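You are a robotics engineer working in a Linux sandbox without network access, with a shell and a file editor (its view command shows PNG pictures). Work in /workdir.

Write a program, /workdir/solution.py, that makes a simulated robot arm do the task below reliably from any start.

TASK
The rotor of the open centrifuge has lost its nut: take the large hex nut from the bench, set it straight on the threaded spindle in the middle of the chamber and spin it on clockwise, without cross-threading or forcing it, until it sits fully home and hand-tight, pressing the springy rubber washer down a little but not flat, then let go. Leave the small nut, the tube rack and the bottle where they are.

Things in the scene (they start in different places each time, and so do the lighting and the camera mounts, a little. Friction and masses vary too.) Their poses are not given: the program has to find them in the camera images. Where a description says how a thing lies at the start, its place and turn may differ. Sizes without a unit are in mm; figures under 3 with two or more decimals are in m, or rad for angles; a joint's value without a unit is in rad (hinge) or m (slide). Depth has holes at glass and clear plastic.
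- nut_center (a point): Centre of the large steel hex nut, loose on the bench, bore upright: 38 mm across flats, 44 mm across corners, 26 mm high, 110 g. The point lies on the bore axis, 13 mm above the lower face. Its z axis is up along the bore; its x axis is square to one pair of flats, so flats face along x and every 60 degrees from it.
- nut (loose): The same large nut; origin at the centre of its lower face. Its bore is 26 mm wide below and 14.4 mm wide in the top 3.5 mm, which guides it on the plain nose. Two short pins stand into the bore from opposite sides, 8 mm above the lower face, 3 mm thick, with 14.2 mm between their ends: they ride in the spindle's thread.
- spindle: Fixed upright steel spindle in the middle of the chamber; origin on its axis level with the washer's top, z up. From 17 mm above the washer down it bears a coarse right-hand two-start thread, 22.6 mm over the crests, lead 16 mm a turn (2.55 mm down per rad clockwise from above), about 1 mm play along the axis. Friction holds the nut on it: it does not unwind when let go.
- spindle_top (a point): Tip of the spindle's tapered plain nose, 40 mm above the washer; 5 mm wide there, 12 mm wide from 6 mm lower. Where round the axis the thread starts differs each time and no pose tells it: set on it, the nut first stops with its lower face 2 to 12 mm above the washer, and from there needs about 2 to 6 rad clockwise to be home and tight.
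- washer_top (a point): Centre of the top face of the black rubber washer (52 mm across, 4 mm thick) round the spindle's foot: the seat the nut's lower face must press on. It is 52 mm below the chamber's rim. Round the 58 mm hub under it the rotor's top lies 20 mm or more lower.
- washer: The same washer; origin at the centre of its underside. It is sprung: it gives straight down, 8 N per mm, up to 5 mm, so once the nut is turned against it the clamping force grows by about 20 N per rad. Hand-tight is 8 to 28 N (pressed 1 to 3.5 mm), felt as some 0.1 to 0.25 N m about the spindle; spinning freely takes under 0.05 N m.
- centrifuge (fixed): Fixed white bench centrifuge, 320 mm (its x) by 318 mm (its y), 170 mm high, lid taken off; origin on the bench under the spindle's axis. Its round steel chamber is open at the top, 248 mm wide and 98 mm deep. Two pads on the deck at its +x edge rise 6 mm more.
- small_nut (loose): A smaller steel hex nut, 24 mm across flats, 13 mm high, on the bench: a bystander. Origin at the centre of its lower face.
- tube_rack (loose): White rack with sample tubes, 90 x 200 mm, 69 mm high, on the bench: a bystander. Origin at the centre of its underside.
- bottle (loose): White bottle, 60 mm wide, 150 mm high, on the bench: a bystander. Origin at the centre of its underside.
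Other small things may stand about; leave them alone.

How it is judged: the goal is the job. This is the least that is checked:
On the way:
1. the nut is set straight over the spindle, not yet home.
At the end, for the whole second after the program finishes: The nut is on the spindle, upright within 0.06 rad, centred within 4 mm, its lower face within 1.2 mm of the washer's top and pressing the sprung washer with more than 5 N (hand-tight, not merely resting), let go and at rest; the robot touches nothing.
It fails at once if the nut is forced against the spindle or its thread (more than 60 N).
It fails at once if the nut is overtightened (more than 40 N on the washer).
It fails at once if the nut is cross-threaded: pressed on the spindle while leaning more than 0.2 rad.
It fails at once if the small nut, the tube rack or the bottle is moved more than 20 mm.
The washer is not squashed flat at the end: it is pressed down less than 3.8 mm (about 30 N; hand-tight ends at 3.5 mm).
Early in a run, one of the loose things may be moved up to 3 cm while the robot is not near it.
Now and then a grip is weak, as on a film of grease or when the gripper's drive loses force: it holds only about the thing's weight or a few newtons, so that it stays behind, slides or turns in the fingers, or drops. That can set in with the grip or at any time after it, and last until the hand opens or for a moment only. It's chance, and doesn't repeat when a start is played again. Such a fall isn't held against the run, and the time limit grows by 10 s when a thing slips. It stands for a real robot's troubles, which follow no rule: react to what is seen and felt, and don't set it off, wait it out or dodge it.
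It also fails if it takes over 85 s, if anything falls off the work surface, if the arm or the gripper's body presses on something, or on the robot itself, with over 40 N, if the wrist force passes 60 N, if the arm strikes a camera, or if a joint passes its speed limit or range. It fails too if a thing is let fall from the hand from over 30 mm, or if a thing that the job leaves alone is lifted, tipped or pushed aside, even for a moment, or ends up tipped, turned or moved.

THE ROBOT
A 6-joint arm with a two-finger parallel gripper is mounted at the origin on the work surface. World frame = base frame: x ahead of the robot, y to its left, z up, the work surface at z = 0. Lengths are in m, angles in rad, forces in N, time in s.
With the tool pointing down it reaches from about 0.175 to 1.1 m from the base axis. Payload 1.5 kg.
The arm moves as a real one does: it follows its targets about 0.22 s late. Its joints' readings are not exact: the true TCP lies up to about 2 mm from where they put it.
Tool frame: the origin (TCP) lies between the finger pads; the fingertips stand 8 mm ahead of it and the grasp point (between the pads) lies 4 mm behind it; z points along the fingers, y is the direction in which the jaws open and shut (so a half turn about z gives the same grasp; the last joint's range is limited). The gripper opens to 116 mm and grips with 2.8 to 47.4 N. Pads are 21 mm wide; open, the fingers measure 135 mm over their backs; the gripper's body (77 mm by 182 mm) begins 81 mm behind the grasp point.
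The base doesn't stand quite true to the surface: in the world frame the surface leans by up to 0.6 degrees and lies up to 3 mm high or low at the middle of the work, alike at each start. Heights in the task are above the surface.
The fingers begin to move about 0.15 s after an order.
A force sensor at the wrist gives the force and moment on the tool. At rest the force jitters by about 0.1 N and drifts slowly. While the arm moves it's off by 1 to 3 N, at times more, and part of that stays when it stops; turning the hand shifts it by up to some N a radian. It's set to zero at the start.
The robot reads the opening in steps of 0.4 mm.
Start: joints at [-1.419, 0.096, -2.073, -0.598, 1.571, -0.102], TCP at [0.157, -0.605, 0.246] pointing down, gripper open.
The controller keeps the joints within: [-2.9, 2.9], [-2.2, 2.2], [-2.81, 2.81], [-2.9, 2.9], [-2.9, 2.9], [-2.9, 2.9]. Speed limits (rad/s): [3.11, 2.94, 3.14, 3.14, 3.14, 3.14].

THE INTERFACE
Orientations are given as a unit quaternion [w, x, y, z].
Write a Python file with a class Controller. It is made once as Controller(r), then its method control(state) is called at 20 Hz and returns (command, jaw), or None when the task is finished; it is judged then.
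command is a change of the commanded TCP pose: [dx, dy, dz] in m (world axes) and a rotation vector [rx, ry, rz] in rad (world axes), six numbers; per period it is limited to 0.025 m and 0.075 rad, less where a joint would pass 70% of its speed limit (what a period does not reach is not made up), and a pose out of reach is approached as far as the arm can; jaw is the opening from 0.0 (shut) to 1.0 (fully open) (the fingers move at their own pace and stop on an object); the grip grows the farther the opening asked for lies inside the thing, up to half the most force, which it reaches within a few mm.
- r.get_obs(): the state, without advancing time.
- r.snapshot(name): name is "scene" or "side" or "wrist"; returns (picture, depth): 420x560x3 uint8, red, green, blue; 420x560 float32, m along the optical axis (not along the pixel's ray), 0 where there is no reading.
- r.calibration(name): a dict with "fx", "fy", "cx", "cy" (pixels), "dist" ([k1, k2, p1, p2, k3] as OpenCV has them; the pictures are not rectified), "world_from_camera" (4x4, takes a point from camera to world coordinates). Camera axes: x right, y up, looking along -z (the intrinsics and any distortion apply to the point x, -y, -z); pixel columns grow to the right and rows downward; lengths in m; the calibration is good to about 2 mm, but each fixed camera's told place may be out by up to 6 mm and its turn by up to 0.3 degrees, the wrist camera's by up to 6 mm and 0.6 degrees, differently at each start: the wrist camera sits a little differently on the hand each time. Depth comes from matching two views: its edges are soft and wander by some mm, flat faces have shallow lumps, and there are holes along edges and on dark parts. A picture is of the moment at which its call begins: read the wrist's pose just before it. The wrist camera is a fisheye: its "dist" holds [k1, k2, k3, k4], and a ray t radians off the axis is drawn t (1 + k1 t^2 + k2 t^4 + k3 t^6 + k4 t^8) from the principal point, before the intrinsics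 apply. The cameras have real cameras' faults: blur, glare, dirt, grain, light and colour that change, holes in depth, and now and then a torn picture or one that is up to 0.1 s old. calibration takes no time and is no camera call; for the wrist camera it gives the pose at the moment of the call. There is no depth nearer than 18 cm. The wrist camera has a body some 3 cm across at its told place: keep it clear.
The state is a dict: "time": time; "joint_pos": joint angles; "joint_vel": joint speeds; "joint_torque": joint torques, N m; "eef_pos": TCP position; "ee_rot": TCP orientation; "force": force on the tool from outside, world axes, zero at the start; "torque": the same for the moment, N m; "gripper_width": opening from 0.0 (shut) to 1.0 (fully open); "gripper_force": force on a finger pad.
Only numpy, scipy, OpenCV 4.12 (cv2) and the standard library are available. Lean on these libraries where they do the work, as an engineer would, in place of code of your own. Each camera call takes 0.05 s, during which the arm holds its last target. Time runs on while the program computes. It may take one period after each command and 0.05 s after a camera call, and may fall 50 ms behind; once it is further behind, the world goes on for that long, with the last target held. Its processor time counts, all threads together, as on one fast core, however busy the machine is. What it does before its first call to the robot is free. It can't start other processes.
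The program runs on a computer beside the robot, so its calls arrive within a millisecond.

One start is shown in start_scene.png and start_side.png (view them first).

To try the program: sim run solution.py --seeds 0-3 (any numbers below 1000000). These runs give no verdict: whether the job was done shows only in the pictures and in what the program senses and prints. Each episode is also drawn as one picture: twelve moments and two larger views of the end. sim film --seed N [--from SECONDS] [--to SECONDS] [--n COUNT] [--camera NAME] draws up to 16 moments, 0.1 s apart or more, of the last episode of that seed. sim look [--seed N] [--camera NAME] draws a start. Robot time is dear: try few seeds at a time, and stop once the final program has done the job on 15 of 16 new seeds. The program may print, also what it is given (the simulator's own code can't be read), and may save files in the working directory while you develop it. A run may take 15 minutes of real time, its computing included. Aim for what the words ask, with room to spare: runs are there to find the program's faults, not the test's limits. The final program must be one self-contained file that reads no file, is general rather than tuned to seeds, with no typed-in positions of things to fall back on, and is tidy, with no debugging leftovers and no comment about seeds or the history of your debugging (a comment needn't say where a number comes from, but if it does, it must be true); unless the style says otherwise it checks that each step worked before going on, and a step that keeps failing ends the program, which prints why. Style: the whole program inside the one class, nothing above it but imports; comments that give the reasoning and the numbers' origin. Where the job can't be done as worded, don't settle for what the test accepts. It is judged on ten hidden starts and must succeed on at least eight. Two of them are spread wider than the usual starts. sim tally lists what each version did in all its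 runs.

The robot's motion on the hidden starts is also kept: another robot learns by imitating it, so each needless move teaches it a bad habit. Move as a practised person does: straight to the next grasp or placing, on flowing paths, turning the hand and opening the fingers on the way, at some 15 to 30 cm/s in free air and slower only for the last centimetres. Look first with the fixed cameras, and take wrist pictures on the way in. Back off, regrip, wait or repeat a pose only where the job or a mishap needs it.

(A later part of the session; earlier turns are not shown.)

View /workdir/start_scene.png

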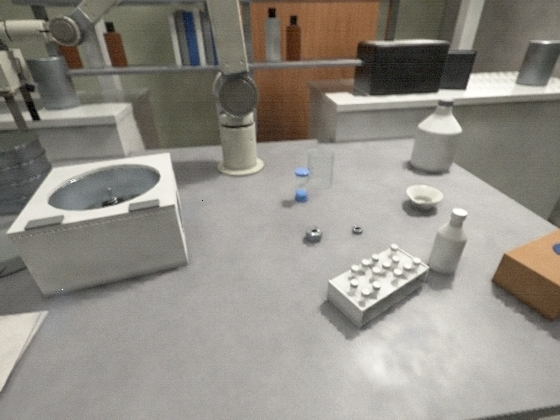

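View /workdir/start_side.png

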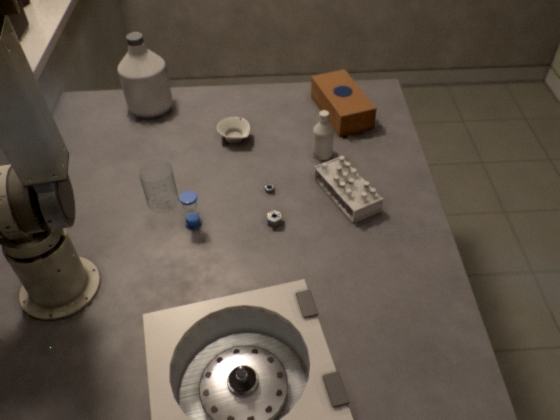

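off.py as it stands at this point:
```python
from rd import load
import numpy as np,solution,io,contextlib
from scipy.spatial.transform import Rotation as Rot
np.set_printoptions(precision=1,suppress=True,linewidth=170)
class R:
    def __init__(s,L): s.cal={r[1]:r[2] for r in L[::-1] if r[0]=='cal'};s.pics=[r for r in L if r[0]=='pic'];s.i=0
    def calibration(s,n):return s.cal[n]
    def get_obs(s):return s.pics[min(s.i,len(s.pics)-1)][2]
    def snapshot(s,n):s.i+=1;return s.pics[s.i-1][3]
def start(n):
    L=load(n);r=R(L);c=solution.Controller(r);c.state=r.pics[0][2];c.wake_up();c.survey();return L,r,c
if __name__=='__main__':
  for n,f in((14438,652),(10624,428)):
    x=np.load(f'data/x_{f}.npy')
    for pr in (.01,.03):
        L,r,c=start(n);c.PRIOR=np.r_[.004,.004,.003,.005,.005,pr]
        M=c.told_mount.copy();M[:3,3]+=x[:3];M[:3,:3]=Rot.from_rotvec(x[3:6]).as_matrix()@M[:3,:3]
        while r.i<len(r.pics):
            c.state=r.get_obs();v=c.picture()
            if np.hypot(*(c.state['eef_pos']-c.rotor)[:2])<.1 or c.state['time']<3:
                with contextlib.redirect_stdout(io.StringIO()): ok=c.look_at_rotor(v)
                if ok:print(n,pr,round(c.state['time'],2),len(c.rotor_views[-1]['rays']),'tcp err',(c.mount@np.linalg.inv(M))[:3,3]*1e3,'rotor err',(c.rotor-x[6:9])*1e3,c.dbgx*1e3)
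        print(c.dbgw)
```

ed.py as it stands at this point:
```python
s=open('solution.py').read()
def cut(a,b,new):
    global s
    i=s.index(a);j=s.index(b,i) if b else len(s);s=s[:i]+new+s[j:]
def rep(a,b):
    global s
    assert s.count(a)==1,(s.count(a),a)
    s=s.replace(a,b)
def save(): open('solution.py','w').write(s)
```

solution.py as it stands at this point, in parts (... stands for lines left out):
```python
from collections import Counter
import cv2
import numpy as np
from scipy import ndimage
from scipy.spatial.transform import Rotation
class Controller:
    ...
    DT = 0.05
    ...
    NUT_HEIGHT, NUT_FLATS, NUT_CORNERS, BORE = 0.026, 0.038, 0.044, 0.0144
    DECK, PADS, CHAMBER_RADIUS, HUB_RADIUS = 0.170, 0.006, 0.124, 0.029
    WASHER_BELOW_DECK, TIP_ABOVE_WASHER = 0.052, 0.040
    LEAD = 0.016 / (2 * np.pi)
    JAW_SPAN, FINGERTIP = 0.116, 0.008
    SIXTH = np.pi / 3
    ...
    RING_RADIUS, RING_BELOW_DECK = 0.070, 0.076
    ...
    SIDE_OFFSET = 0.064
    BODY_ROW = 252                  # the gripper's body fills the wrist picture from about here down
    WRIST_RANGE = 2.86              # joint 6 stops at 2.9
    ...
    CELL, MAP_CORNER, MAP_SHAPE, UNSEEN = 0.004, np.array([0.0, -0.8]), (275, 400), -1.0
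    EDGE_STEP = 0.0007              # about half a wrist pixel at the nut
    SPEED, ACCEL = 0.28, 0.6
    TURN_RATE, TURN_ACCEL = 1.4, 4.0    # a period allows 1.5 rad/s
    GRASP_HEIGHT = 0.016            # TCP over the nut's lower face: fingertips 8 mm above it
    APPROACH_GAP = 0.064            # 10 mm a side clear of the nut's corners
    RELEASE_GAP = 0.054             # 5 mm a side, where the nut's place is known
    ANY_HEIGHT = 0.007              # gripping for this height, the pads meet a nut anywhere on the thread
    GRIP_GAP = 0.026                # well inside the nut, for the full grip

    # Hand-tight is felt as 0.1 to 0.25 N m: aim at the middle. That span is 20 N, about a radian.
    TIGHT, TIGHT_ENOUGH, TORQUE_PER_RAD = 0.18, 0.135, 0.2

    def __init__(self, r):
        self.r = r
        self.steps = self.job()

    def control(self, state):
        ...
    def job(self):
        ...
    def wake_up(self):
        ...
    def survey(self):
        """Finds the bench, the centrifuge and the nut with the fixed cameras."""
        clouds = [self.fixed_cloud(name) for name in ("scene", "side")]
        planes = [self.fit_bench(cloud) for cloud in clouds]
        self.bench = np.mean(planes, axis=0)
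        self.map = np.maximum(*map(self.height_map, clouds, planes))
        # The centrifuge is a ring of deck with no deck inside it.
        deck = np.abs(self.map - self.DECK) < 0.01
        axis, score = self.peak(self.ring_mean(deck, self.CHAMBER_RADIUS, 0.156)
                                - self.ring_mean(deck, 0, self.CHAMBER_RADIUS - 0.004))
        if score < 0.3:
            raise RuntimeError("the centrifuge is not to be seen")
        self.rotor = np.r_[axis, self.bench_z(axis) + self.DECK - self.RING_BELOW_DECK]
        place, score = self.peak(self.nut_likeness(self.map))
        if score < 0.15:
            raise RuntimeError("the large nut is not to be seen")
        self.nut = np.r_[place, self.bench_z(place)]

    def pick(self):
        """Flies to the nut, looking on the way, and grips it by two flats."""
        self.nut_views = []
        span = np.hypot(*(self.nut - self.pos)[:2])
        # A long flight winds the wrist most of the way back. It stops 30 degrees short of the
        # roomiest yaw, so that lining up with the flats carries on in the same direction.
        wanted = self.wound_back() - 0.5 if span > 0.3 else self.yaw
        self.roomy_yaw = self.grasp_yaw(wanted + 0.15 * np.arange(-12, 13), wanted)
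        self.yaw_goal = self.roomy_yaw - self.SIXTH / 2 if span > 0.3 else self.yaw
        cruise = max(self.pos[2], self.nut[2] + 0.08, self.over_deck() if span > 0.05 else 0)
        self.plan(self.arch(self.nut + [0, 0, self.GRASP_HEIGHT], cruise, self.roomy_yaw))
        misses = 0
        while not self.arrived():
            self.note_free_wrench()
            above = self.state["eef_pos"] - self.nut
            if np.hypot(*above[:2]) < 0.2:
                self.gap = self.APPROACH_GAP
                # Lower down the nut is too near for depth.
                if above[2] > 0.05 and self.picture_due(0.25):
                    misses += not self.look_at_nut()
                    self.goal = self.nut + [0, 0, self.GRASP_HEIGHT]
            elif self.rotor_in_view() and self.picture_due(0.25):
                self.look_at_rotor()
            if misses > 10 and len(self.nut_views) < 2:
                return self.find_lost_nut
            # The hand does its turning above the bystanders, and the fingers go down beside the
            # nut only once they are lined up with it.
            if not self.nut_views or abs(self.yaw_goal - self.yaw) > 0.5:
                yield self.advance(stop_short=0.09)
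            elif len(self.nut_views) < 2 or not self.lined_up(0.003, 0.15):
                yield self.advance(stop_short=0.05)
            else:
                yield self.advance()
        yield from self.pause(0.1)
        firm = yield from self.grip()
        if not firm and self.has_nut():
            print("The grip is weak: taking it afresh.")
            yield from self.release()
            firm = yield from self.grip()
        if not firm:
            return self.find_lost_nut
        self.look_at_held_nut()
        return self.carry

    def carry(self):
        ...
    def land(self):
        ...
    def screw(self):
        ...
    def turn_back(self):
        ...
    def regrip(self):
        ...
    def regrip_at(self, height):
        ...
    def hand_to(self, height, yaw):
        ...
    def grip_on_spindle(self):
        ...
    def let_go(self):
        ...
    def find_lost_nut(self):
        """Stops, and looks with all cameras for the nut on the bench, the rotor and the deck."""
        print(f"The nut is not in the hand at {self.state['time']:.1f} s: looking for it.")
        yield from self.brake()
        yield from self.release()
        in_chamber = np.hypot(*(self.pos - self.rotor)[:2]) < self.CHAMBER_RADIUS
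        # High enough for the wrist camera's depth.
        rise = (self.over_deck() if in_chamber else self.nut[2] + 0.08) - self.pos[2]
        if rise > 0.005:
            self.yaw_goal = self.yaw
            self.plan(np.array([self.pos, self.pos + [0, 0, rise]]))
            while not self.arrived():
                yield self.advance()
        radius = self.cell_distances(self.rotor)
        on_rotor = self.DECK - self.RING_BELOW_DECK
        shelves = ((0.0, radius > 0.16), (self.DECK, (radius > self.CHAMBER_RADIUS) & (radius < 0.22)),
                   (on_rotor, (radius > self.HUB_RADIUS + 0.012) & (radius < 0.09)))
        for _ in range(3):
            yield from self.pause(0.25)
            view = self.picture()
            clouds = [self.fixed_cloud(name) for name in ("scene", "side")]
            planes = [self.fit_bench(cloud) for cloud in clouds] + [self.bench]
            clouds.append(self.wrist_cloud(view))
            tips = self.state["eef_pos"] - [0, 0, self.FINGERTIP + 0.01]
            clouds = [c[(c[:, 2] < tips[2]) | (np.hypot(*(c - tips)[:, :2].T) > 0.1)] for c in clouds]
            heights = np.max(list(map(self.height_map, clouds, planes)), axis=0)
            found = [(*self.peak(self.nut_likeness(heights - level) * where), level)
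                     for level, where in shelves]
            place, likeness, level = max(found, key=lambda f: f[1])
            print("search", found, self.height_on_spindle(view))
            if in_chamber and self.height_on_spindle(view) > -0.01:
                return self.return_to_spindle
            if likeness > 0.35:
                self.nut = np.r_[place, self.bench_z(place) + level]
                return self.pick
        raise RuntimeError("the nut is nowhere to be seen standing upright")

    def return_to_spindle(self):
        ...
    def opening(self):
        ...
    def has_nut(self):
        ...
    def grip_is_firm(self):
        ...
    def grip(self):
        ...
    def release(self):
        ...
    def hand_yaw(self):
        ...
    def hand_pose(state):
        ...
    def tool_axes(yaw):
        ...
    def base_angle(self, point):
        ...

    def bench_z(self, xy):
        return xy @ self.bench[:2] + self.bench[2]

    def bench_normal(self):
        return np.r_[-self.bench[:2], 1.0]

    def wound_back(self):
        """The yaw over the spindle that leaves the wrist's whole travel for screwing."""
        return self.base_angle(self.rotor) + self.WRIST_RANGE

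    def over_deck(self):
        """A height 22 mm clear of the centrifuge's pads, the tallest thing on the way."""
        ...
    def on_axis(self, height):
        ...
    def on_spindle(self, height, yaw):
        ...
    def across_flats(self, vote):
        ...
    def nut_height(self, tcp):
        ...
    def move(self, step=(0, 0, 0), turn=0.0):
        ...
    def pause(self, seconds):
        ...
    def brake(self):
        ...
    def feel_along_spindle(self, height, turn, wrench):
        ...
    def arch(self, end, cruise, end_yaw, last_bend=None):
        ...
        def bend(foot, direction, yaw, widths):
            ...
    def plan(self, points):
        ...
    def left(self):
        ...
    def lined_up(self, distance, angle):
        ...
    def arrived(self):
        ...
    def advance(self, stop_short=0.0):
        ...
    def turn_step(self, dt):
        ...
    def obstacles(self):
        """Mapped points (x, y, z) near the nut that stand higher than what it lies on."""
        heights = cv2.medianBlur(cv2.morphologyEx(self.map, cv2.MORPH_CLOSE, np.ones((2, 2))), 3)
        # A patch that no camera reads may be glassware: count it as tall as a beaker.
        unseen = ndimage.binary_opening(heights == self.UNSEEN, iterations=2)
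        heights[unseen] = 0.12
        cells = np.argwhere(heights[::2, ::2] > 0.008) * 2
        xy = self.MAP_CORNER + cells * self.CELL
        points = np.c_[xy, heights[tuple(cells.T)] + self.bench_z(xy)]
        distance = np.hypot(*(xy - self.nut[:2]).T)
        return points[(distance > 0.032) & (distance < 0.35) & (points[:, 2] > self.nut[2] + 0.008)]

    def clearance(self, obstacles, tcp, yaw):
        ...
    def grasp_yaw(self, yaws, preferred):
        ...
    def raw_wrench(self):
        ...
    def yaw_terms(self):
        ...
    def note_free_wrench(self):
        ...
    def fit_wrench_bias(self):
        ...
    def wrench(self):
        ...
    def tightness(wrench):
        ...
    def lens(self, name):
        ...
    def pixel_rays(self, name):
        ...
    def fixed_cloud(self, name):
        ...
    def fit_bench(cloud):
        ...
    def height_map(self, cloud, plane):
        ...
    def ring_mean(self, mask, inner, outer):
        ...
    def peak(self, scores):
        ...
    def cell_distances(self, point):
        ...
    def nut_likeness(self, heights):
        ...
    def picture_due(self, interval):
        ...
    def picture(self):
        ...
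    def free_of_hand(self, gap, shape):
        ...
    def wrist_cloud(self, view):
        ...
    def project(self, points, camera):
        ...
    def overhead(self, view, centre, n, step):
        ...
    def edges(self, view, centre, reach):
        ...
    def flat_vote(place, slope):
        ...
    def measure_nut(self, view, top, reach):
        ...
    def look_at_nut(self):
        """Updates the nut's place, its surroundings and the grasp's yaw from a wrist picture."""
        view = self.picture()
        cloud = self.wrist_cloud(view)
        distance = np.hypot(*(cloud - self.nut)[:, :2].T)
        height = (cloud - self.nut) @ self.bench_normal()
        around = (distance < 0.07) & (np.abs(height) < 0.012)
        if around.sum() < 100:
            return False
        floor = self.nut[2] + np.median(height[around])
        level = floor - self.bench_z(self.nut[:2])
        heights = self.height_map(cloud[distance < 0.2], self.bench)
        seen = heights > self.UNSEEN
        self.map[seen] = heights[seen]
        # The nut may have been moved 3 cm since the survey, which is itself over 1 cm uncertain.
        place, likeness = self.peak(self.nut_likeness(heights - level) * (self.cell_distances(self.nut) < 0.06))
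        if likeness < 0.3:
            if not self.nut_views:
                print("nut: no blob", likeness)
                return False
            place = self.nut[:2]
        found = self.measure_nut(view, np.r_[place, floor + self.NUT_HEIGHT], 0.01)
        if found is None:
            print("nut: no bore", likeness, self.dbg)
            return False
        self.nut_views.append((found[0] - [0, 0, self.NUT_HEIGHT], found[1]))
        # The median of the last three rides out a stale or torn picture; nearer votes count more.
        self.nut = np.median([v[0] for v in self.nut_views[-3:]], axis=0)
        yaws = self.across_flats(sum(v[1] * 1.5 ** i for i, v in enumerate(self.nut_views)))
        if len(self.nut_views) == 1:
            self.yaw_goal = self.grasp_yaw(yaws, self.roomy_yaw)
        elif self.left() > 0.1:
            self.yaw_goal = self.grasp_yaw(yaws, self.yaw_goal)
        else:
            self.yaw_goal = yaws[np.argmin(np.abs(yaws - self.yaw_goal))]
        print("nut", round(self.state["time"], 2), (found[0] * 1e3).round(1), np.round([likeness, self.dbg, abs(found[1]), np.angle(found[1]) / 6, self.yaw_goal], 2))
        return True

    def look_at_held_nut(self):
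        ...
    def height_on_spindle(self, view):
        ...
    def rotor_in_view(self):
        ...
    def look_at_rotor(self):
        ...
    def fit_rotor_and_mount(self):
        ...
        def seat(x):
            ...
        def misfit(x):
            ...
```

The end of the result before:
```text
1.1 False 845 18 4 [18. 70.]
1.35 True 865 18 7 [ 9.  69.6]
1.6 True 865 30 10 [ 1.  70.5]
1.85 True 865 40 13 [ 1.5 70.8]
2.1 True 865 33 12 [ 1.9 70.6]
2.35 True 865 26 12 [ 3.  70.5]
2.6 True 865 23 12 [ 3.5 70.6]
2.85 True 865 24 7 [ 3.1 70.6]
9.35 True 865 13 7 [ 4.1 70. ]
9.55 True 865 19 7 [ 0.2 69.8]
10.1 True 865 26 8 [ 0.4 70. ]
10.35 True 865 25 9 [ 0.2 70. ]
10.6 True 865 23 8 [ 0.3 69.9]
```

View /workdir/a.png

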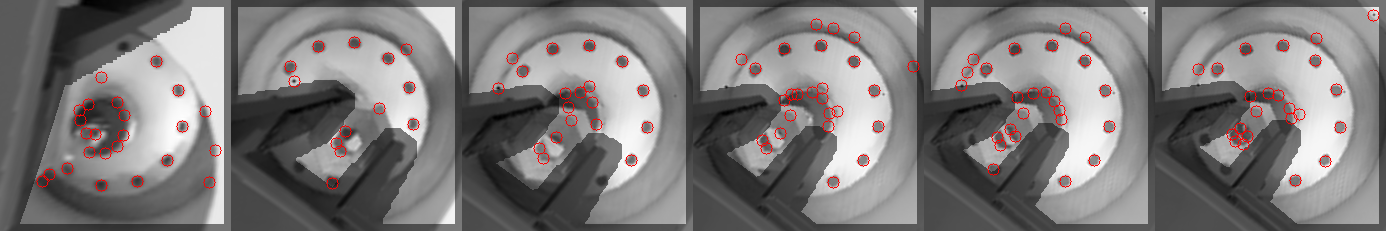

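```bash
cd /workdir; cat solution.py dev_tail.py > dev.py; sim run dev.py --seeds 4,5,10,11,12,13 > out.txt; grep -v "^    rotor\|drawn" out.txt | awk '/^    nut [0-9]/{printf "%s ",$NF; next}{print}'
```

```text
seed 4: ran (20.75 s)
  peaks (forces smoothed over 0.04 s; joint_speed as a share of its limit): {'wrist_N': 14.6, 'joint_speed': 0.45}
  printed:
    log logs/30013.pkl
2.07] 2.08] 2.08] ] 2.11] ] 2.09]     held 5.7 True 0.7 [   0.8   -0.1   -8.5 1000. ] 0.03816142044475091
    The nut is not in the hand at 6.2 s: looking for it.
    search [(array([0.488, 0.288]), np.float32(0.9357143), 0.0), (array([ 0.308, -0.22 ]), np.float32(6.3646353e-17), 0.17), (array([ 0. , -0.8]), np.float32(0.0), 0.09400000000000001)] nan
2.09] 2.09] 2.09]     held 8.75 True 0.73 [   0.7    1.3   -9.4 1000. ] 0.03779448370970522
    landed 14.35 0.0063 0.0033 [-1.36  9.88  9.19  2.    0.25  0.02] 1
    screwed 18.15 [ 4.124 -0.056  1.603  0.198 -1.98 ]
    final height -0.0020721398144945558
    The nut is home and hand-tight.
seed 5: ran (18.1 s)
  peaks (forces smoothed over 0.04 s; joint_speed as a share of its limit): {'wrist_N': 11.3, 'joint_speed': 0.45}
  printed:
    log logs/97441.pkl
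1.31] ] 2.35] 2.35] 2.35] 2.35] 2.36] 2.36] 2.36]     held 6.1 True 0.66 [   0.3    0.8   -8.6 1000. ] 0.03779448370970522
    landed 10.8 0.0094 0.0068 [-0.67  1.21  3.68  0.26  0.17 -0.  ] 0
    screwed 15.5 [ 5.396 -0.046  0.341  0.195 -2.817]
    final height -0.0024138231538941707
    The nut is home and hand-tight.
seed 10: ran (17.7 s)
  peaks (forces smoothed over 0.04 s; joint_speed as a share of its limit): {'wrist_N': 6.31, 'joint_speed': 0.45}
  printed:
    log logs/31837.pkl
1.24] 1.22] 2.28] 2.28] 2.27] 2.27] 2.27] 2.27] 2.27]     held 5.8 True 0.78 [   0.5   -1.5   -8.2 1000. ] 0.03779448370970522
    landed 11.1 0.0078 0.0052 [ 0.03  0.31  2.81  0.04 -0.    0.  ] 3
    screwed 15.1 [ 4.494 -0.009  1.235  0.185 -3.446]
    final height -0.0019348877725715308
    The nut is home and hand-tight.
seed 11: ran (17.45 s)
  peaks (forces smoothed over 0.04 s; joint_speed as a share of its limit): {'wrist_N': 11.27, 'joint_speed': 0.47}
  printed:
    log logs/21504.pkl
] 1.62] 1.63] 1.62] 1.61] 1.64]     held 5.15 True 0.67 [   0.8    0.3   -8.5 1000. ] 0.03779448370970522
    landed 10.0 0.0101 0.0076 [-1.09  1.24  3.81  0.19  0.15 -0.01] 2
    screwed 14.85 [ 4.956 -0.048  0.752  0.164 -0.662]
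    final height -0.0026415002528518416
    The nut is home and hand-tight.
seed 12: ran (17.45 s)
  peaks (forces smoothed over 0.04 s; joint_speed as a share of its limit): {'wrist_N': 9.47, 'joint_speed': 0.45}
  printed:
    log logs/97798.pkl
2.23] 2.22] 2.21] 2.21] 2.21] 2.21]     held 5.5 True 0.8 [   0.8    1.    -8.5 1000. ] 0.03779448370970522
    landed 10.45 0.0076 0.005 [-0.26 -0.04  2.96 -0.01  0.08 -0.  ] 0
    screwed 14.85 [ 4.737 -0.089  0.991  0.213 -2.496]
    final height -0.002624697850616836
    The nut is home and hand-tight.
seed 13: ran (16.9 s)
  peaks (forces smoothed over 0.04 s; joint_speed as a share of its limit): {'wrist_N': 7.59, 'joint_speed': 0.45}
  printed:
    log logs/1333.pkl
1.88] 1.89] 1.89] 1.89] 1.89] 1.89]     held 5.5 True 0.74 [  -0.6    1.    -8.6 1000. ] 0.03779448370970522
    landed 11.2 0.0036 0.0012 [-0.55  0.07  2.64  0.05  0.16 -0.01] 0
    screwed 14.3 [ 3.177 -0.028  2.545  0.203 -2.58 ]
    final height -0.0028937122802089876
    The nut is home and hand-tight.
6 run
```

```bash
cd /workdir; python3 rd.py 30013 m a.png; echo; python3 rd.py 30013 s b.png; echo; grep -A24 "seed 10: ran" out.txt | grep " nut"; cat > v6.py <<'E'
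from off import *
import cv2,sys
o=[]
for n in map(int,sys.argv[1:]):
    L,r,c=start(n);c.nut_views=[];c.left=lambda:1;w=c.wound_back()-.5;c.roomy_yaw=c.yaw_goal=c.grasp_yaw(w+.15*np.arange(-12,13),w);row=[]
    def show():
        H=c.map;im=cv2.applyColorMap(np.clip(np.sqrt(np.maximum(H+.005,0)/.3)*255,0,255).astype(np.uint8),cv2.COLORMAP_TURBO);im[H<-.5]=0
        ob=c.obstacles();ij=np.rint((ob[:,:2]-c.MAP_CORNER)/c.CELL).astype(int);im[ij[:,0],ij[:,1]]=255
        i,j=np.rint((c.nut[:2]-c.MAP_CORNER)/c.CELL).astype(int);row.append(cv2.resize(im[i-50:i+50,j-50:j+50],None,fx=3,fy=3,interpolation=0))
        print(n,round(c.yaw_goal,2),np.array([c.clearance(ob,c.nut+[0,0,.016],y) for y in np.arange(0,3.2,.35)])*1e3)
    show()
    while len(row)<5:
        c.state=r.get_obs()
        with contextlib.redirect_stdout(io.StringIO()):
            near=np.hypot(*(c.state['eef_pos']-c.nut)[:2])<.2
            c.look_at_nut() if near else c.look_at_rotor()
        if near:show()
    o.append(np.hstack(row))
cv2.imwrite('c.png',np.vstack(o))
E
python3 v6.py 31837 97441 21504 1333
```

View /workdir/a.png

View /workdir/b.png

View /workdir/c.png

```text
0.0 ['pick']; 5.2 ['pick', 'pause']; 5.3 ['pick', 'grip']; 5.7 ['carry']; 6.2 ['find_lost_nut', 'brake']; 6.4 ['find_lost_nut', 'release']; 6.8 ['find_lost_nut', 'pause']; 7.05 ['pick']; 8.25 ['pick', 'pause']; 8.35 ['pick', 'grip']; 8.75 ['carry']; 11.5 ['land']; 14.4 ['screw']; 18.15 ['let_go', 'release']; 18.45 ['let_go']; 19.2 ['let_go', 'pause']; 19.4 []; 
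0.0 ['pick']; 5.2 ['pick', 'pause']; 5.3 ['pick', 'grip']; 5.7 ['carry']; 6.2 ['find_lost_nut', 'brake']; 6.4 ['find_lost_nut', 'release']; 6.8 ['find_lost_nut', 'pause']; 7.05 ['pick']; 8.25 ['pick', 'pause']; 8.35 ['pick', 'grip']; 8.75 ['carry']; 11.5 ['land']; 14.4 ['screw']; 18.15 ['let_go', 'release']; 18.45 ['let_go']; 19.2 ['let_go', 'pause']; 19.4 []; 
    nut 3.0 [395.6 206.6  21.5] [ 0.86  0.78  0.35 -0.33  1.24]
    nut 3.25 [396.2 206.4  21.4] [ 0.79  0.81  0.45 -0.36  1.22]
    nut 3.5 [403.6 186.2  21.5] [ 0.86  0.81  0.44 -0.32  2.28]
    nut 3.75 [404.2 186.2  21.4] [ 0.86  0.81  0.5  -0.34  2.28]
    nut 4.0 [404.1 185.7  21.1] [ 0.85  0.83  0.44 -0.37  2.27]
    nut 4.25 [403.7 185.2  21.2] [ 0.89  0.83  0.52 -0.34  2.27]
    nut 4.5 [403.6 184.4  21.2] [ 0.9   0.83  0.53 -0.36  2.27]
    nut 4.75 [403.6 184.   21.2] [ 0.91  0.83  0.5  -0.35  2.27]
    nut 5.0 [403.8 183.8  16.7] [ 0.91  0.81  0.61 -0.35  2.27]
31837 1.69 [ 0.   0.   0.   5.8 14.4 14.2  5.6  0.   0.   0. ]
31837 1.24 [109.1  80.3  60.9  65.6  64.2  62.4  80.3  90.8  79.7  72. ]
31837 1.22 [109.4  80.6  63.3  69.9  65.9  67.7  82.6  91.1  82.2  74.2]
31837 2.28 [ 1.3  0.   0.   0.   6.8 16.4 21.6 17.9 10.7  0.9]
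31837 2.28 [117.1  89.3  76.3  77.9  79.4  74.7  93.6 100.9  94.5  88. ]
97441 1.38 [ 0.   0.   0.   5.3 17.   2.8  6.5  3.   0.2  0. ]
97441 1.31 [44.1 60.5 65.  53.9 30.7  8.  11.9  8.9 16.  44.6]
97441 1.3 [44.1 60.6 65.1 54.  30.8  8.  12.   9.  16.  44.6]
97441 2.35 [ 8.1  0.   0.   0.   0.   0.   8.  10.7 16.1  7.8]
97441 1.3 [25.8 45.1 53.5 33.4 35.  12.6  2.3  6.1  1.1 26.4]
21504 1.63 [ 0.   0.   0.9 11.3 19.  17.4  7.   0.   0.   0. ]
21504 1.6 [87.1 94.1 84.9 58.3 35.6 40.3 39.  38.2 60.6 87.5]
21504 1.62 [86.7 93.5 84.3 57.7 35.  39.7 38.3 37.8 60.3 87.1]
21504 1.63 [94.2 97.9 85.  57.6 38.4 45.8 40.9 45.2 66.3 89.8]
21504 1.62 [93.5 97.2 84.4 57.1 37.6 45.  40.2 44.5 65.6 87.8]
1333 1.96 [ 0.   0.   0.6  0.   0.5 10.2  7.   0.   0.   0. ]
1333 1.88 [65.8 59.3 50.5 50.4 50.1 47.9 59.5 76.4 78.2 65.5]
1333 1.89 [65.7 59.3 50.7 48.8 49.6 47.9 56.1 79.  78.2 65.5]
1333 1.89 [65.6 59.2 51.  49.2 49.9 48.  57.1 76.7 78.1 65.4]
1333 1.89 [65.3 58.9 51.1 48.7 49.4 48.5 56.1 77.  77.7 65. ]
```

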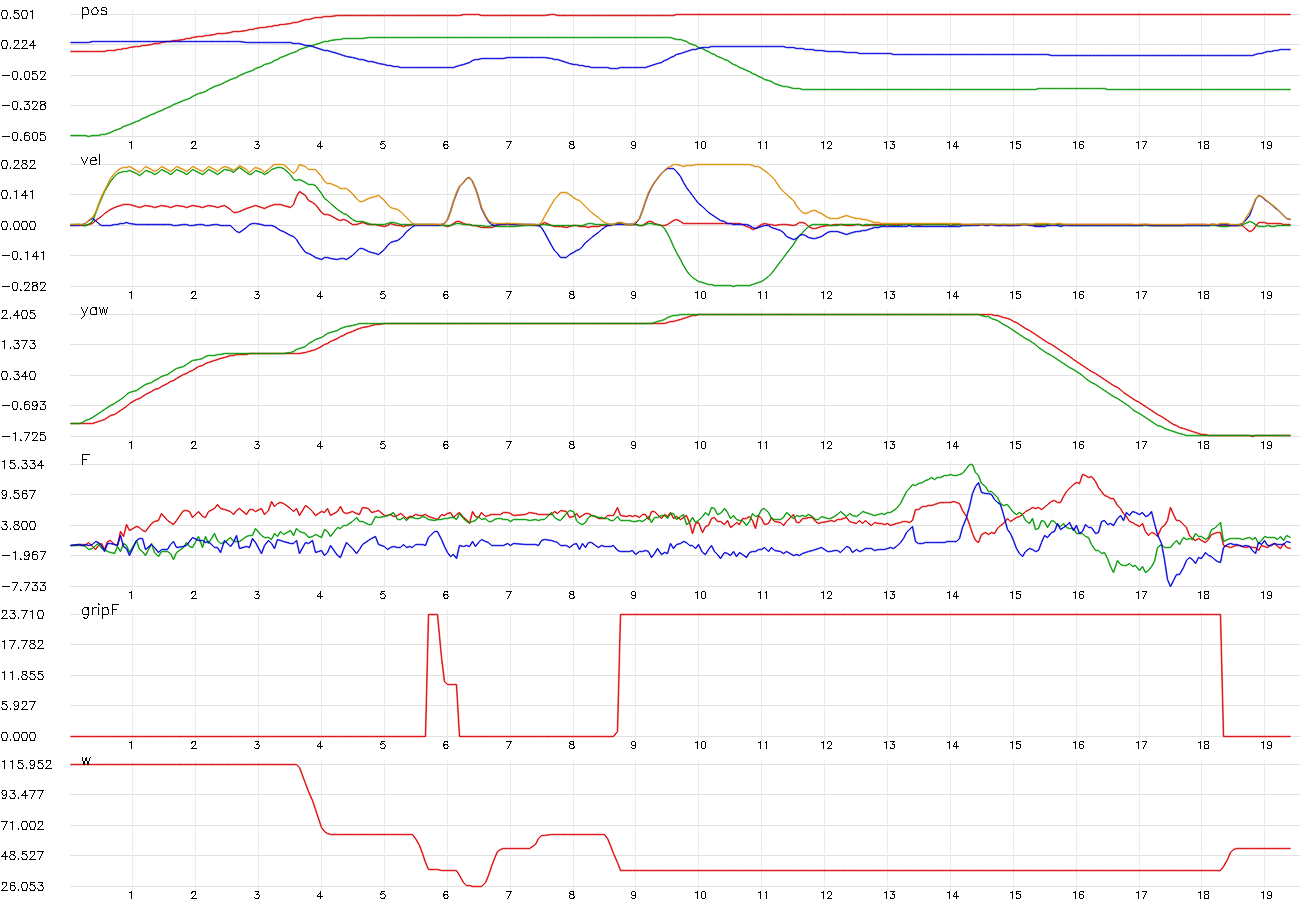

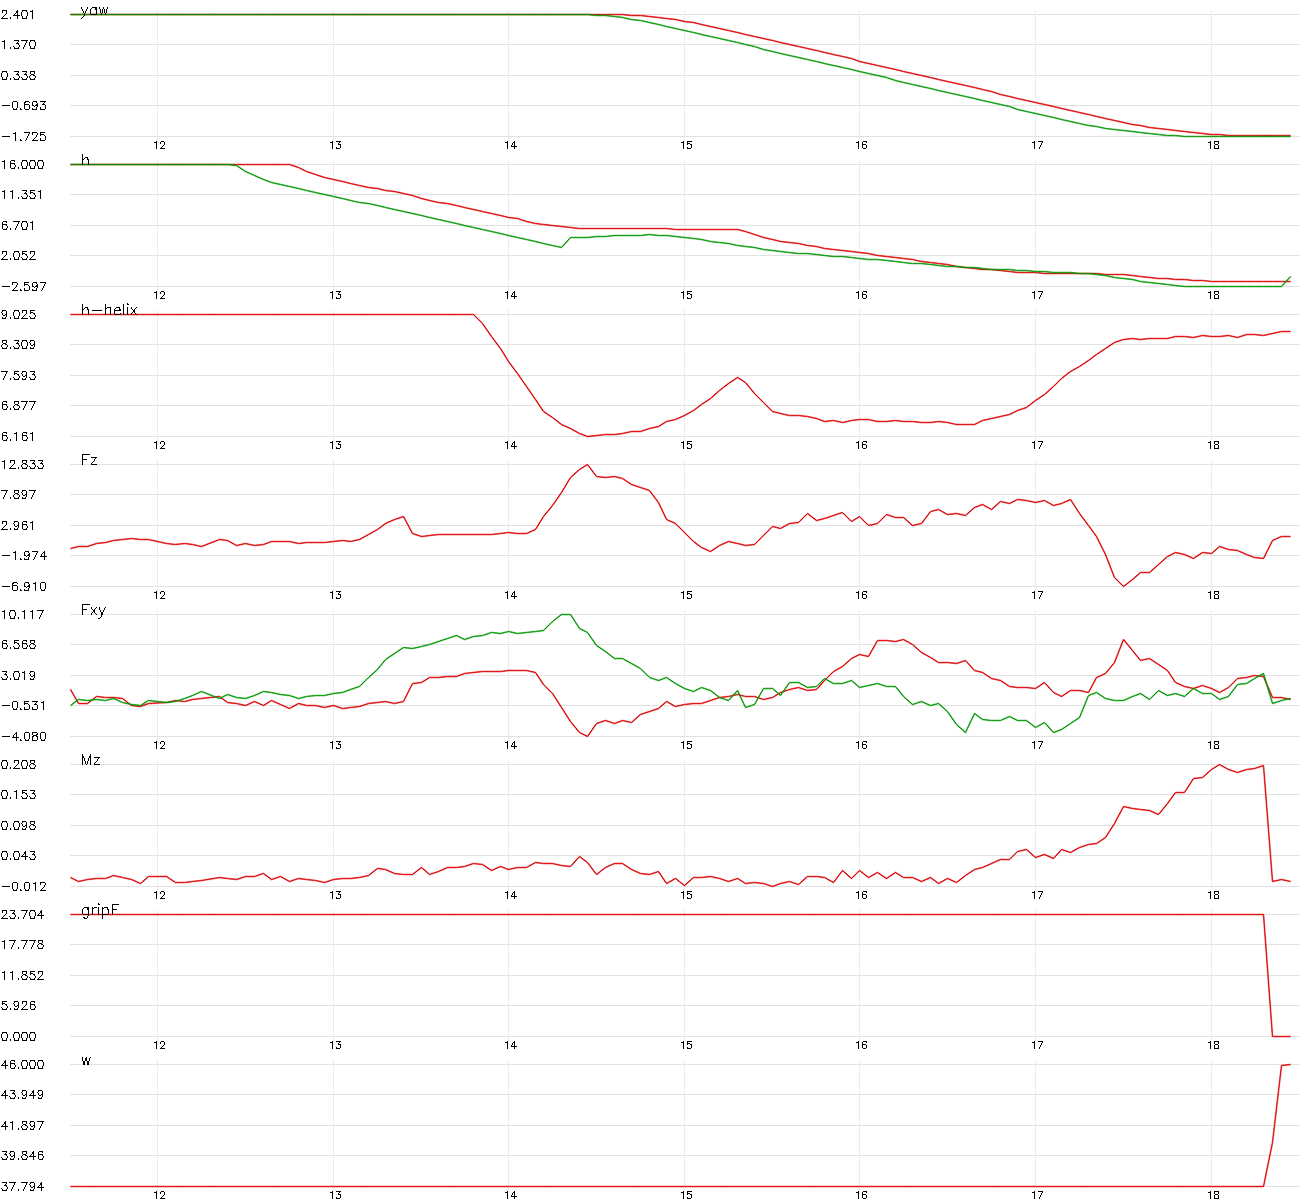

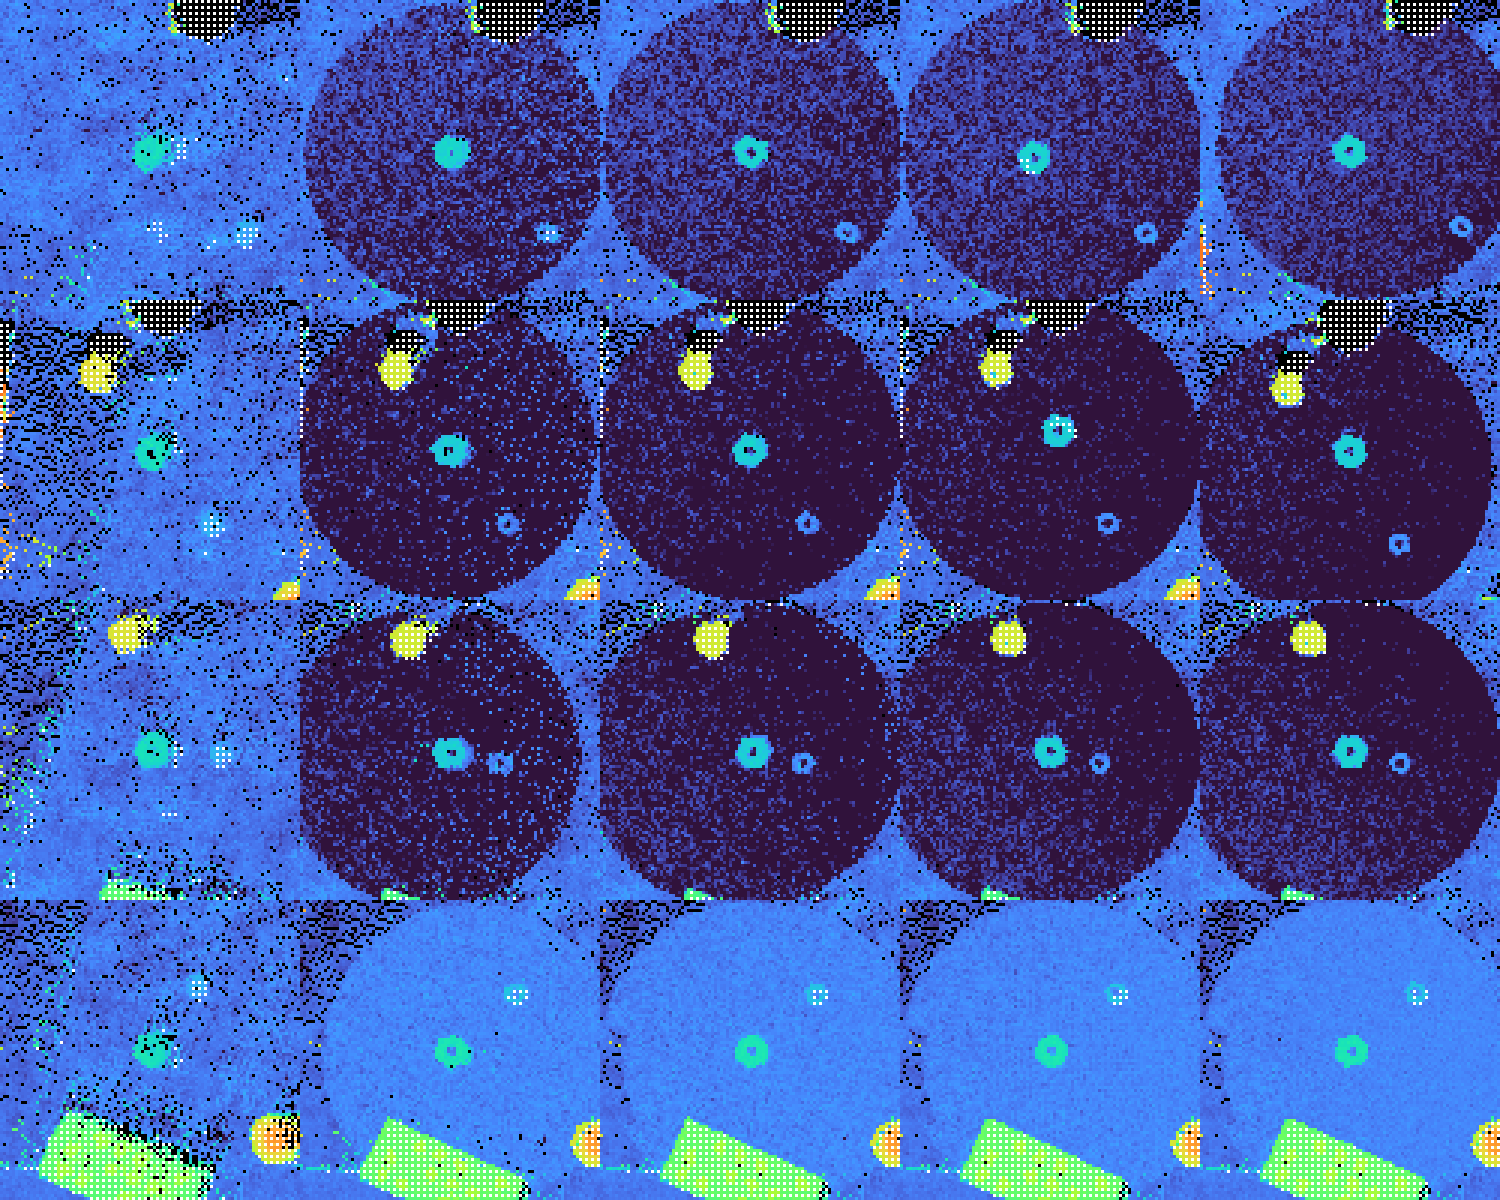

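```bash
cd /workdir; python3 - <<'E'
from ed import *
rep("TIGHT, TIGHT_ENOUGH, TORQUE_PER_RAD = 0.18, 0.135, 0.2","TIGHT, TIGHT_ENOUGH, TORQUE_PER_RAD = 0.17, 0.13, 0.2")
rep("        self.bench = np.mean(planes, axis=0)\n","        self.bench = np.mean(planes, axis=0)\n        self.surveyed_bench = self.bench[2]\n")
rep("        self.nut = np.r_[place, self.bench_z(place)]\n","        self.nut, self.nut_level = np.r_[place, self.bench_z(place)], 0.0\n")
rep("self.nut = np.r_[place, self.bench_z(place) + level]","self.nut, self.nut_level = np.r_[place, self.bench_z(place) + level], level")
s2=__import__('ed').s.replace("self.nut + [0, 0, self.GRASP_HEIGHT]","self.grasp_point()");__import__('ed').s=s2
rep("    def wound_back(self):",'''    def grasp_point(self):
        """Wrist and fixed cameras are about equally unsure of the bench's height: go halfway."""
        return self.nut + [0, 0, self.GRASP_HEIGHT + (self.surveyed_bench - self.bench[2]) / 2]

    def wound_back(self):''')
cut("        floor = self.nut[2] + np.median(height[around])","        if likeness < 0.3:",'''        floor = self.nut[2] + np.median(height[around])
        # From here on heights are reckoned as the wrist camera sees them.
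        self.bench[2] += floor - self.nut_level - self.bench_z(self.nut[:2])
        heights = self.height_map(cloud[distance < 0.2], self.bench)
        seen = heights > self.UNSEEN
        self.map[seen] = heights[seen]
        # The nut may have been moved 3 cm since the survey, which is itself over 1 cm uncertain.
        nearby = self.cell_distances(self.nut) < 0.06
        place, likeness = self.peak(self.nut_likeness(heights - self.nut_level) * nearby)
''')
rep("        self.nut_views.append((found[0] - [0, 0, self.NUT_HEIGHT], found[1]))\n","        self.nut_views.append((found[0] - [0, 0, self.NUT_HEIGHT], found[1]))\n")
rep("        elif self.left() > 0.1:\n","        elif self.left() > 0.1 and np.linalg.norm(self.nut_views[-1][0] - self.nut) < 0.003:\n")
rep("        return points[(distance > 0.032) & (distance < 0.35) & (points[:, 2] > self.nut[2] + 0.008)]","""        above = points[:, 2] - self.nut[2]
        # The fixed cameras smear the nut itself over some 5 cm, the wrist camera much less.
        itself = (distance < (0.032 if self.nut_views else 0.05)) & (above < self.NUT_HEIGHT + 0.012)
        return points[~itself & (distance < 0.35) & (above > 0.008)]""")
save()
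E
cat > inj.py <<'E'
    def inject(s, st, ph):
        d = np.hypot(*(st['eef_pos'] - s.rotor)[:2])
        return COND
_Log = Controller
class Controller(_Log):
    fired = None
    def control(s, st):
        g = s.steps; ph = []
        while g is not None and g.gi_frame: ph.append(g.gi_code.co_name); g = g.gi_yieldfrom
        if s.fired is None and len(ph) > 1 and s.inject(st, ph): s.fired = st['time']; print('INJECT', st['time'], st['eef_pos'])
        on = s.fired is not None and st['time'] < s.fired + 0.3
        if s.fired is not None and st['time'] < s.fired + 0.5: st = dict(st, gripper_width=0.0378 / .116, gripper_force=23.7)
        c = _Log.control(s, st)
        return (c[0], 0.041 / .116) if on and c else c
E
mk(){ (cat solution.py dev_tail.py; sed "s/COND/$2/" inj.py) > $1; }
mk i1.py "'carry' in ph and d < 0.40 and st['eef_pos'][2] > 0.12"
mk i2.py "'carry' in ph and d < 0.215"
mk i3.py "'carry' in ph and d < 0.15"
mk i4.py "'land' in ph and s.nut_height(st['eef_pos']) < 0.045"
i=14; for f in i1 i2 i3 i4; do sim run $f.py --seeds $i > $f.txt; i=$((i+1)); done; cat i?.txt | grep -v "^    rotor\|^    nut [0-9]"
```

```text
seed 14: ran (10.7 s)
  peaks (forces smoothed over 0.04 s; joint_speed as a share of its limit): {'wrist_N': 3.19, 'joint_speed': 0.55}
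  printed:
    log logs/6089.pkl
    held 5.75 True 0.72 [  -0.3    1.6  -10.3 1000. ] 0.03779448370970522
    INJECT 7.05 [0.43538812 0.30053265 0.19695647]
    The nut is not in the hand at 7.6 s: looking for it.
    search [(array([0.428, 0.516]), np.float32(0.11873062), 0.0), (array([0.444, 0.104]), np.float32(0.049382716), 0.17), (array([ 0. , -0.8]), np.float32(0.0), 0.09400000000000001)] nan
    search [(array([0.432, 0.524]), np.float32(0.1493943), 0.0), (array([0.412, 0.064]), np.float32(0.061728396), 0.17), (array([ 0. , -0.8]), np.float32(-0.0), 0.09400000000000001)] nan
    search [(array([0.432, 0.528]), np.float32(0.14295274), 0.0), (array([0.408, 0.044]), np.float32(0.061728396), 0.17), (array([ 0.368, -0.108]), np.float32(0.012345679), 0.09400000000000001)] nan
    Giving up at 9.2 s: the nut is nowhere to be seen standing upright
seed 14 drawn, picture: /workdir/pics/film_29_14.png
1 run
seed 15: stopped at 4.50 s: the arm or the gripper's body pressed on something with over 40 N (gripper body/arm wrist3 on centrifuge_c8) (4.5 s)
  peaks (forces smoothed over 0.04 s; joint_speed as a share of its limit): {'wrist_N': 44.95, 'joint_speed': 0.34}
  printed:
    log logs/9591.pkl
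    nut: no bore 2.6088861e-17 0.2099658
seed 15 drawn, picture: /workdir/pics/film_30_15.png
1 run
seed 16: ran (11.0 s)
  peaks (forces smoothed over 0.04 s; joint_speed as a share of its limit): {'wrist_N': 2.42, 'joint_speed': 0.46}
  printed:
    log logs/32233.pkl
    held 5.5 True 0.78 [   0.9   -0.2  -10.6 1000. ] 0.03779448370970522
    INJECT 7.3 [0.57878927 0.02106182 0.21774714]
    The nut is not in the hand at 7.8 s: looking for it.
    search [(array([0.436, 0.18 ]), np.float32(0.11111111), 0.0), (array([ 0.648, -0.016]), np.float32(0.061728396), 0.17), (array([ 0.572, -0.036]), np.float32(0.10522278), 0.09400000000000001)] -0.025806695679362668
    search [(array([0.452, 0.18 ]), np.float32(0.11437389), 0.0), (array([ 0.652, -0.02 ]), np.float32(0.012345679), 0.17), (array([ 0.572, -0.036]), np.float32(0.073232144), 0.09400000000000001)] -0.02595312104344047
    search [(array([0.404, 0.176]), np.float32(0.061728396), 0.0), (array([ 0.62 , -0.004]), np.float32(0.024691358), 0.17), (array([ 0.568, -0.036]), np.float32(0.13332914), 0.09400000000000001)] -0.025953829376451992
    Giving up at 9.6 s: the nut is nowhere to be seen standing upright
seed 16 drawn, picture: /workdir/pics/film_31_16.png
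1 run
seed 17: ran (15.85 s)
  peaks (forces smoothed over 0.04 s; joint_speed as a share of its limit): {'wrist_N': 24.99, 'joint_speed': 0.61}
  printed:
    log logs/10141.pkl
    held 5.25 True 0.71 [   0.2   -2.3  -10.5 1000. ] 0.03779448370970522
    INJECT 8.45 [ 0.5972213  -0.2198792   0.17625655]
    Taking a fresh grip on the spindle at 9.1 s.
    screwed 13.25 [ 1.41  -0.026  3.499  0.18   4.384]
    final height -0.002211646598186151
    The nut is home and hand-tight.
seed 17 drawn, picture: /workdir/pics/film_32_17.png
1 run
```

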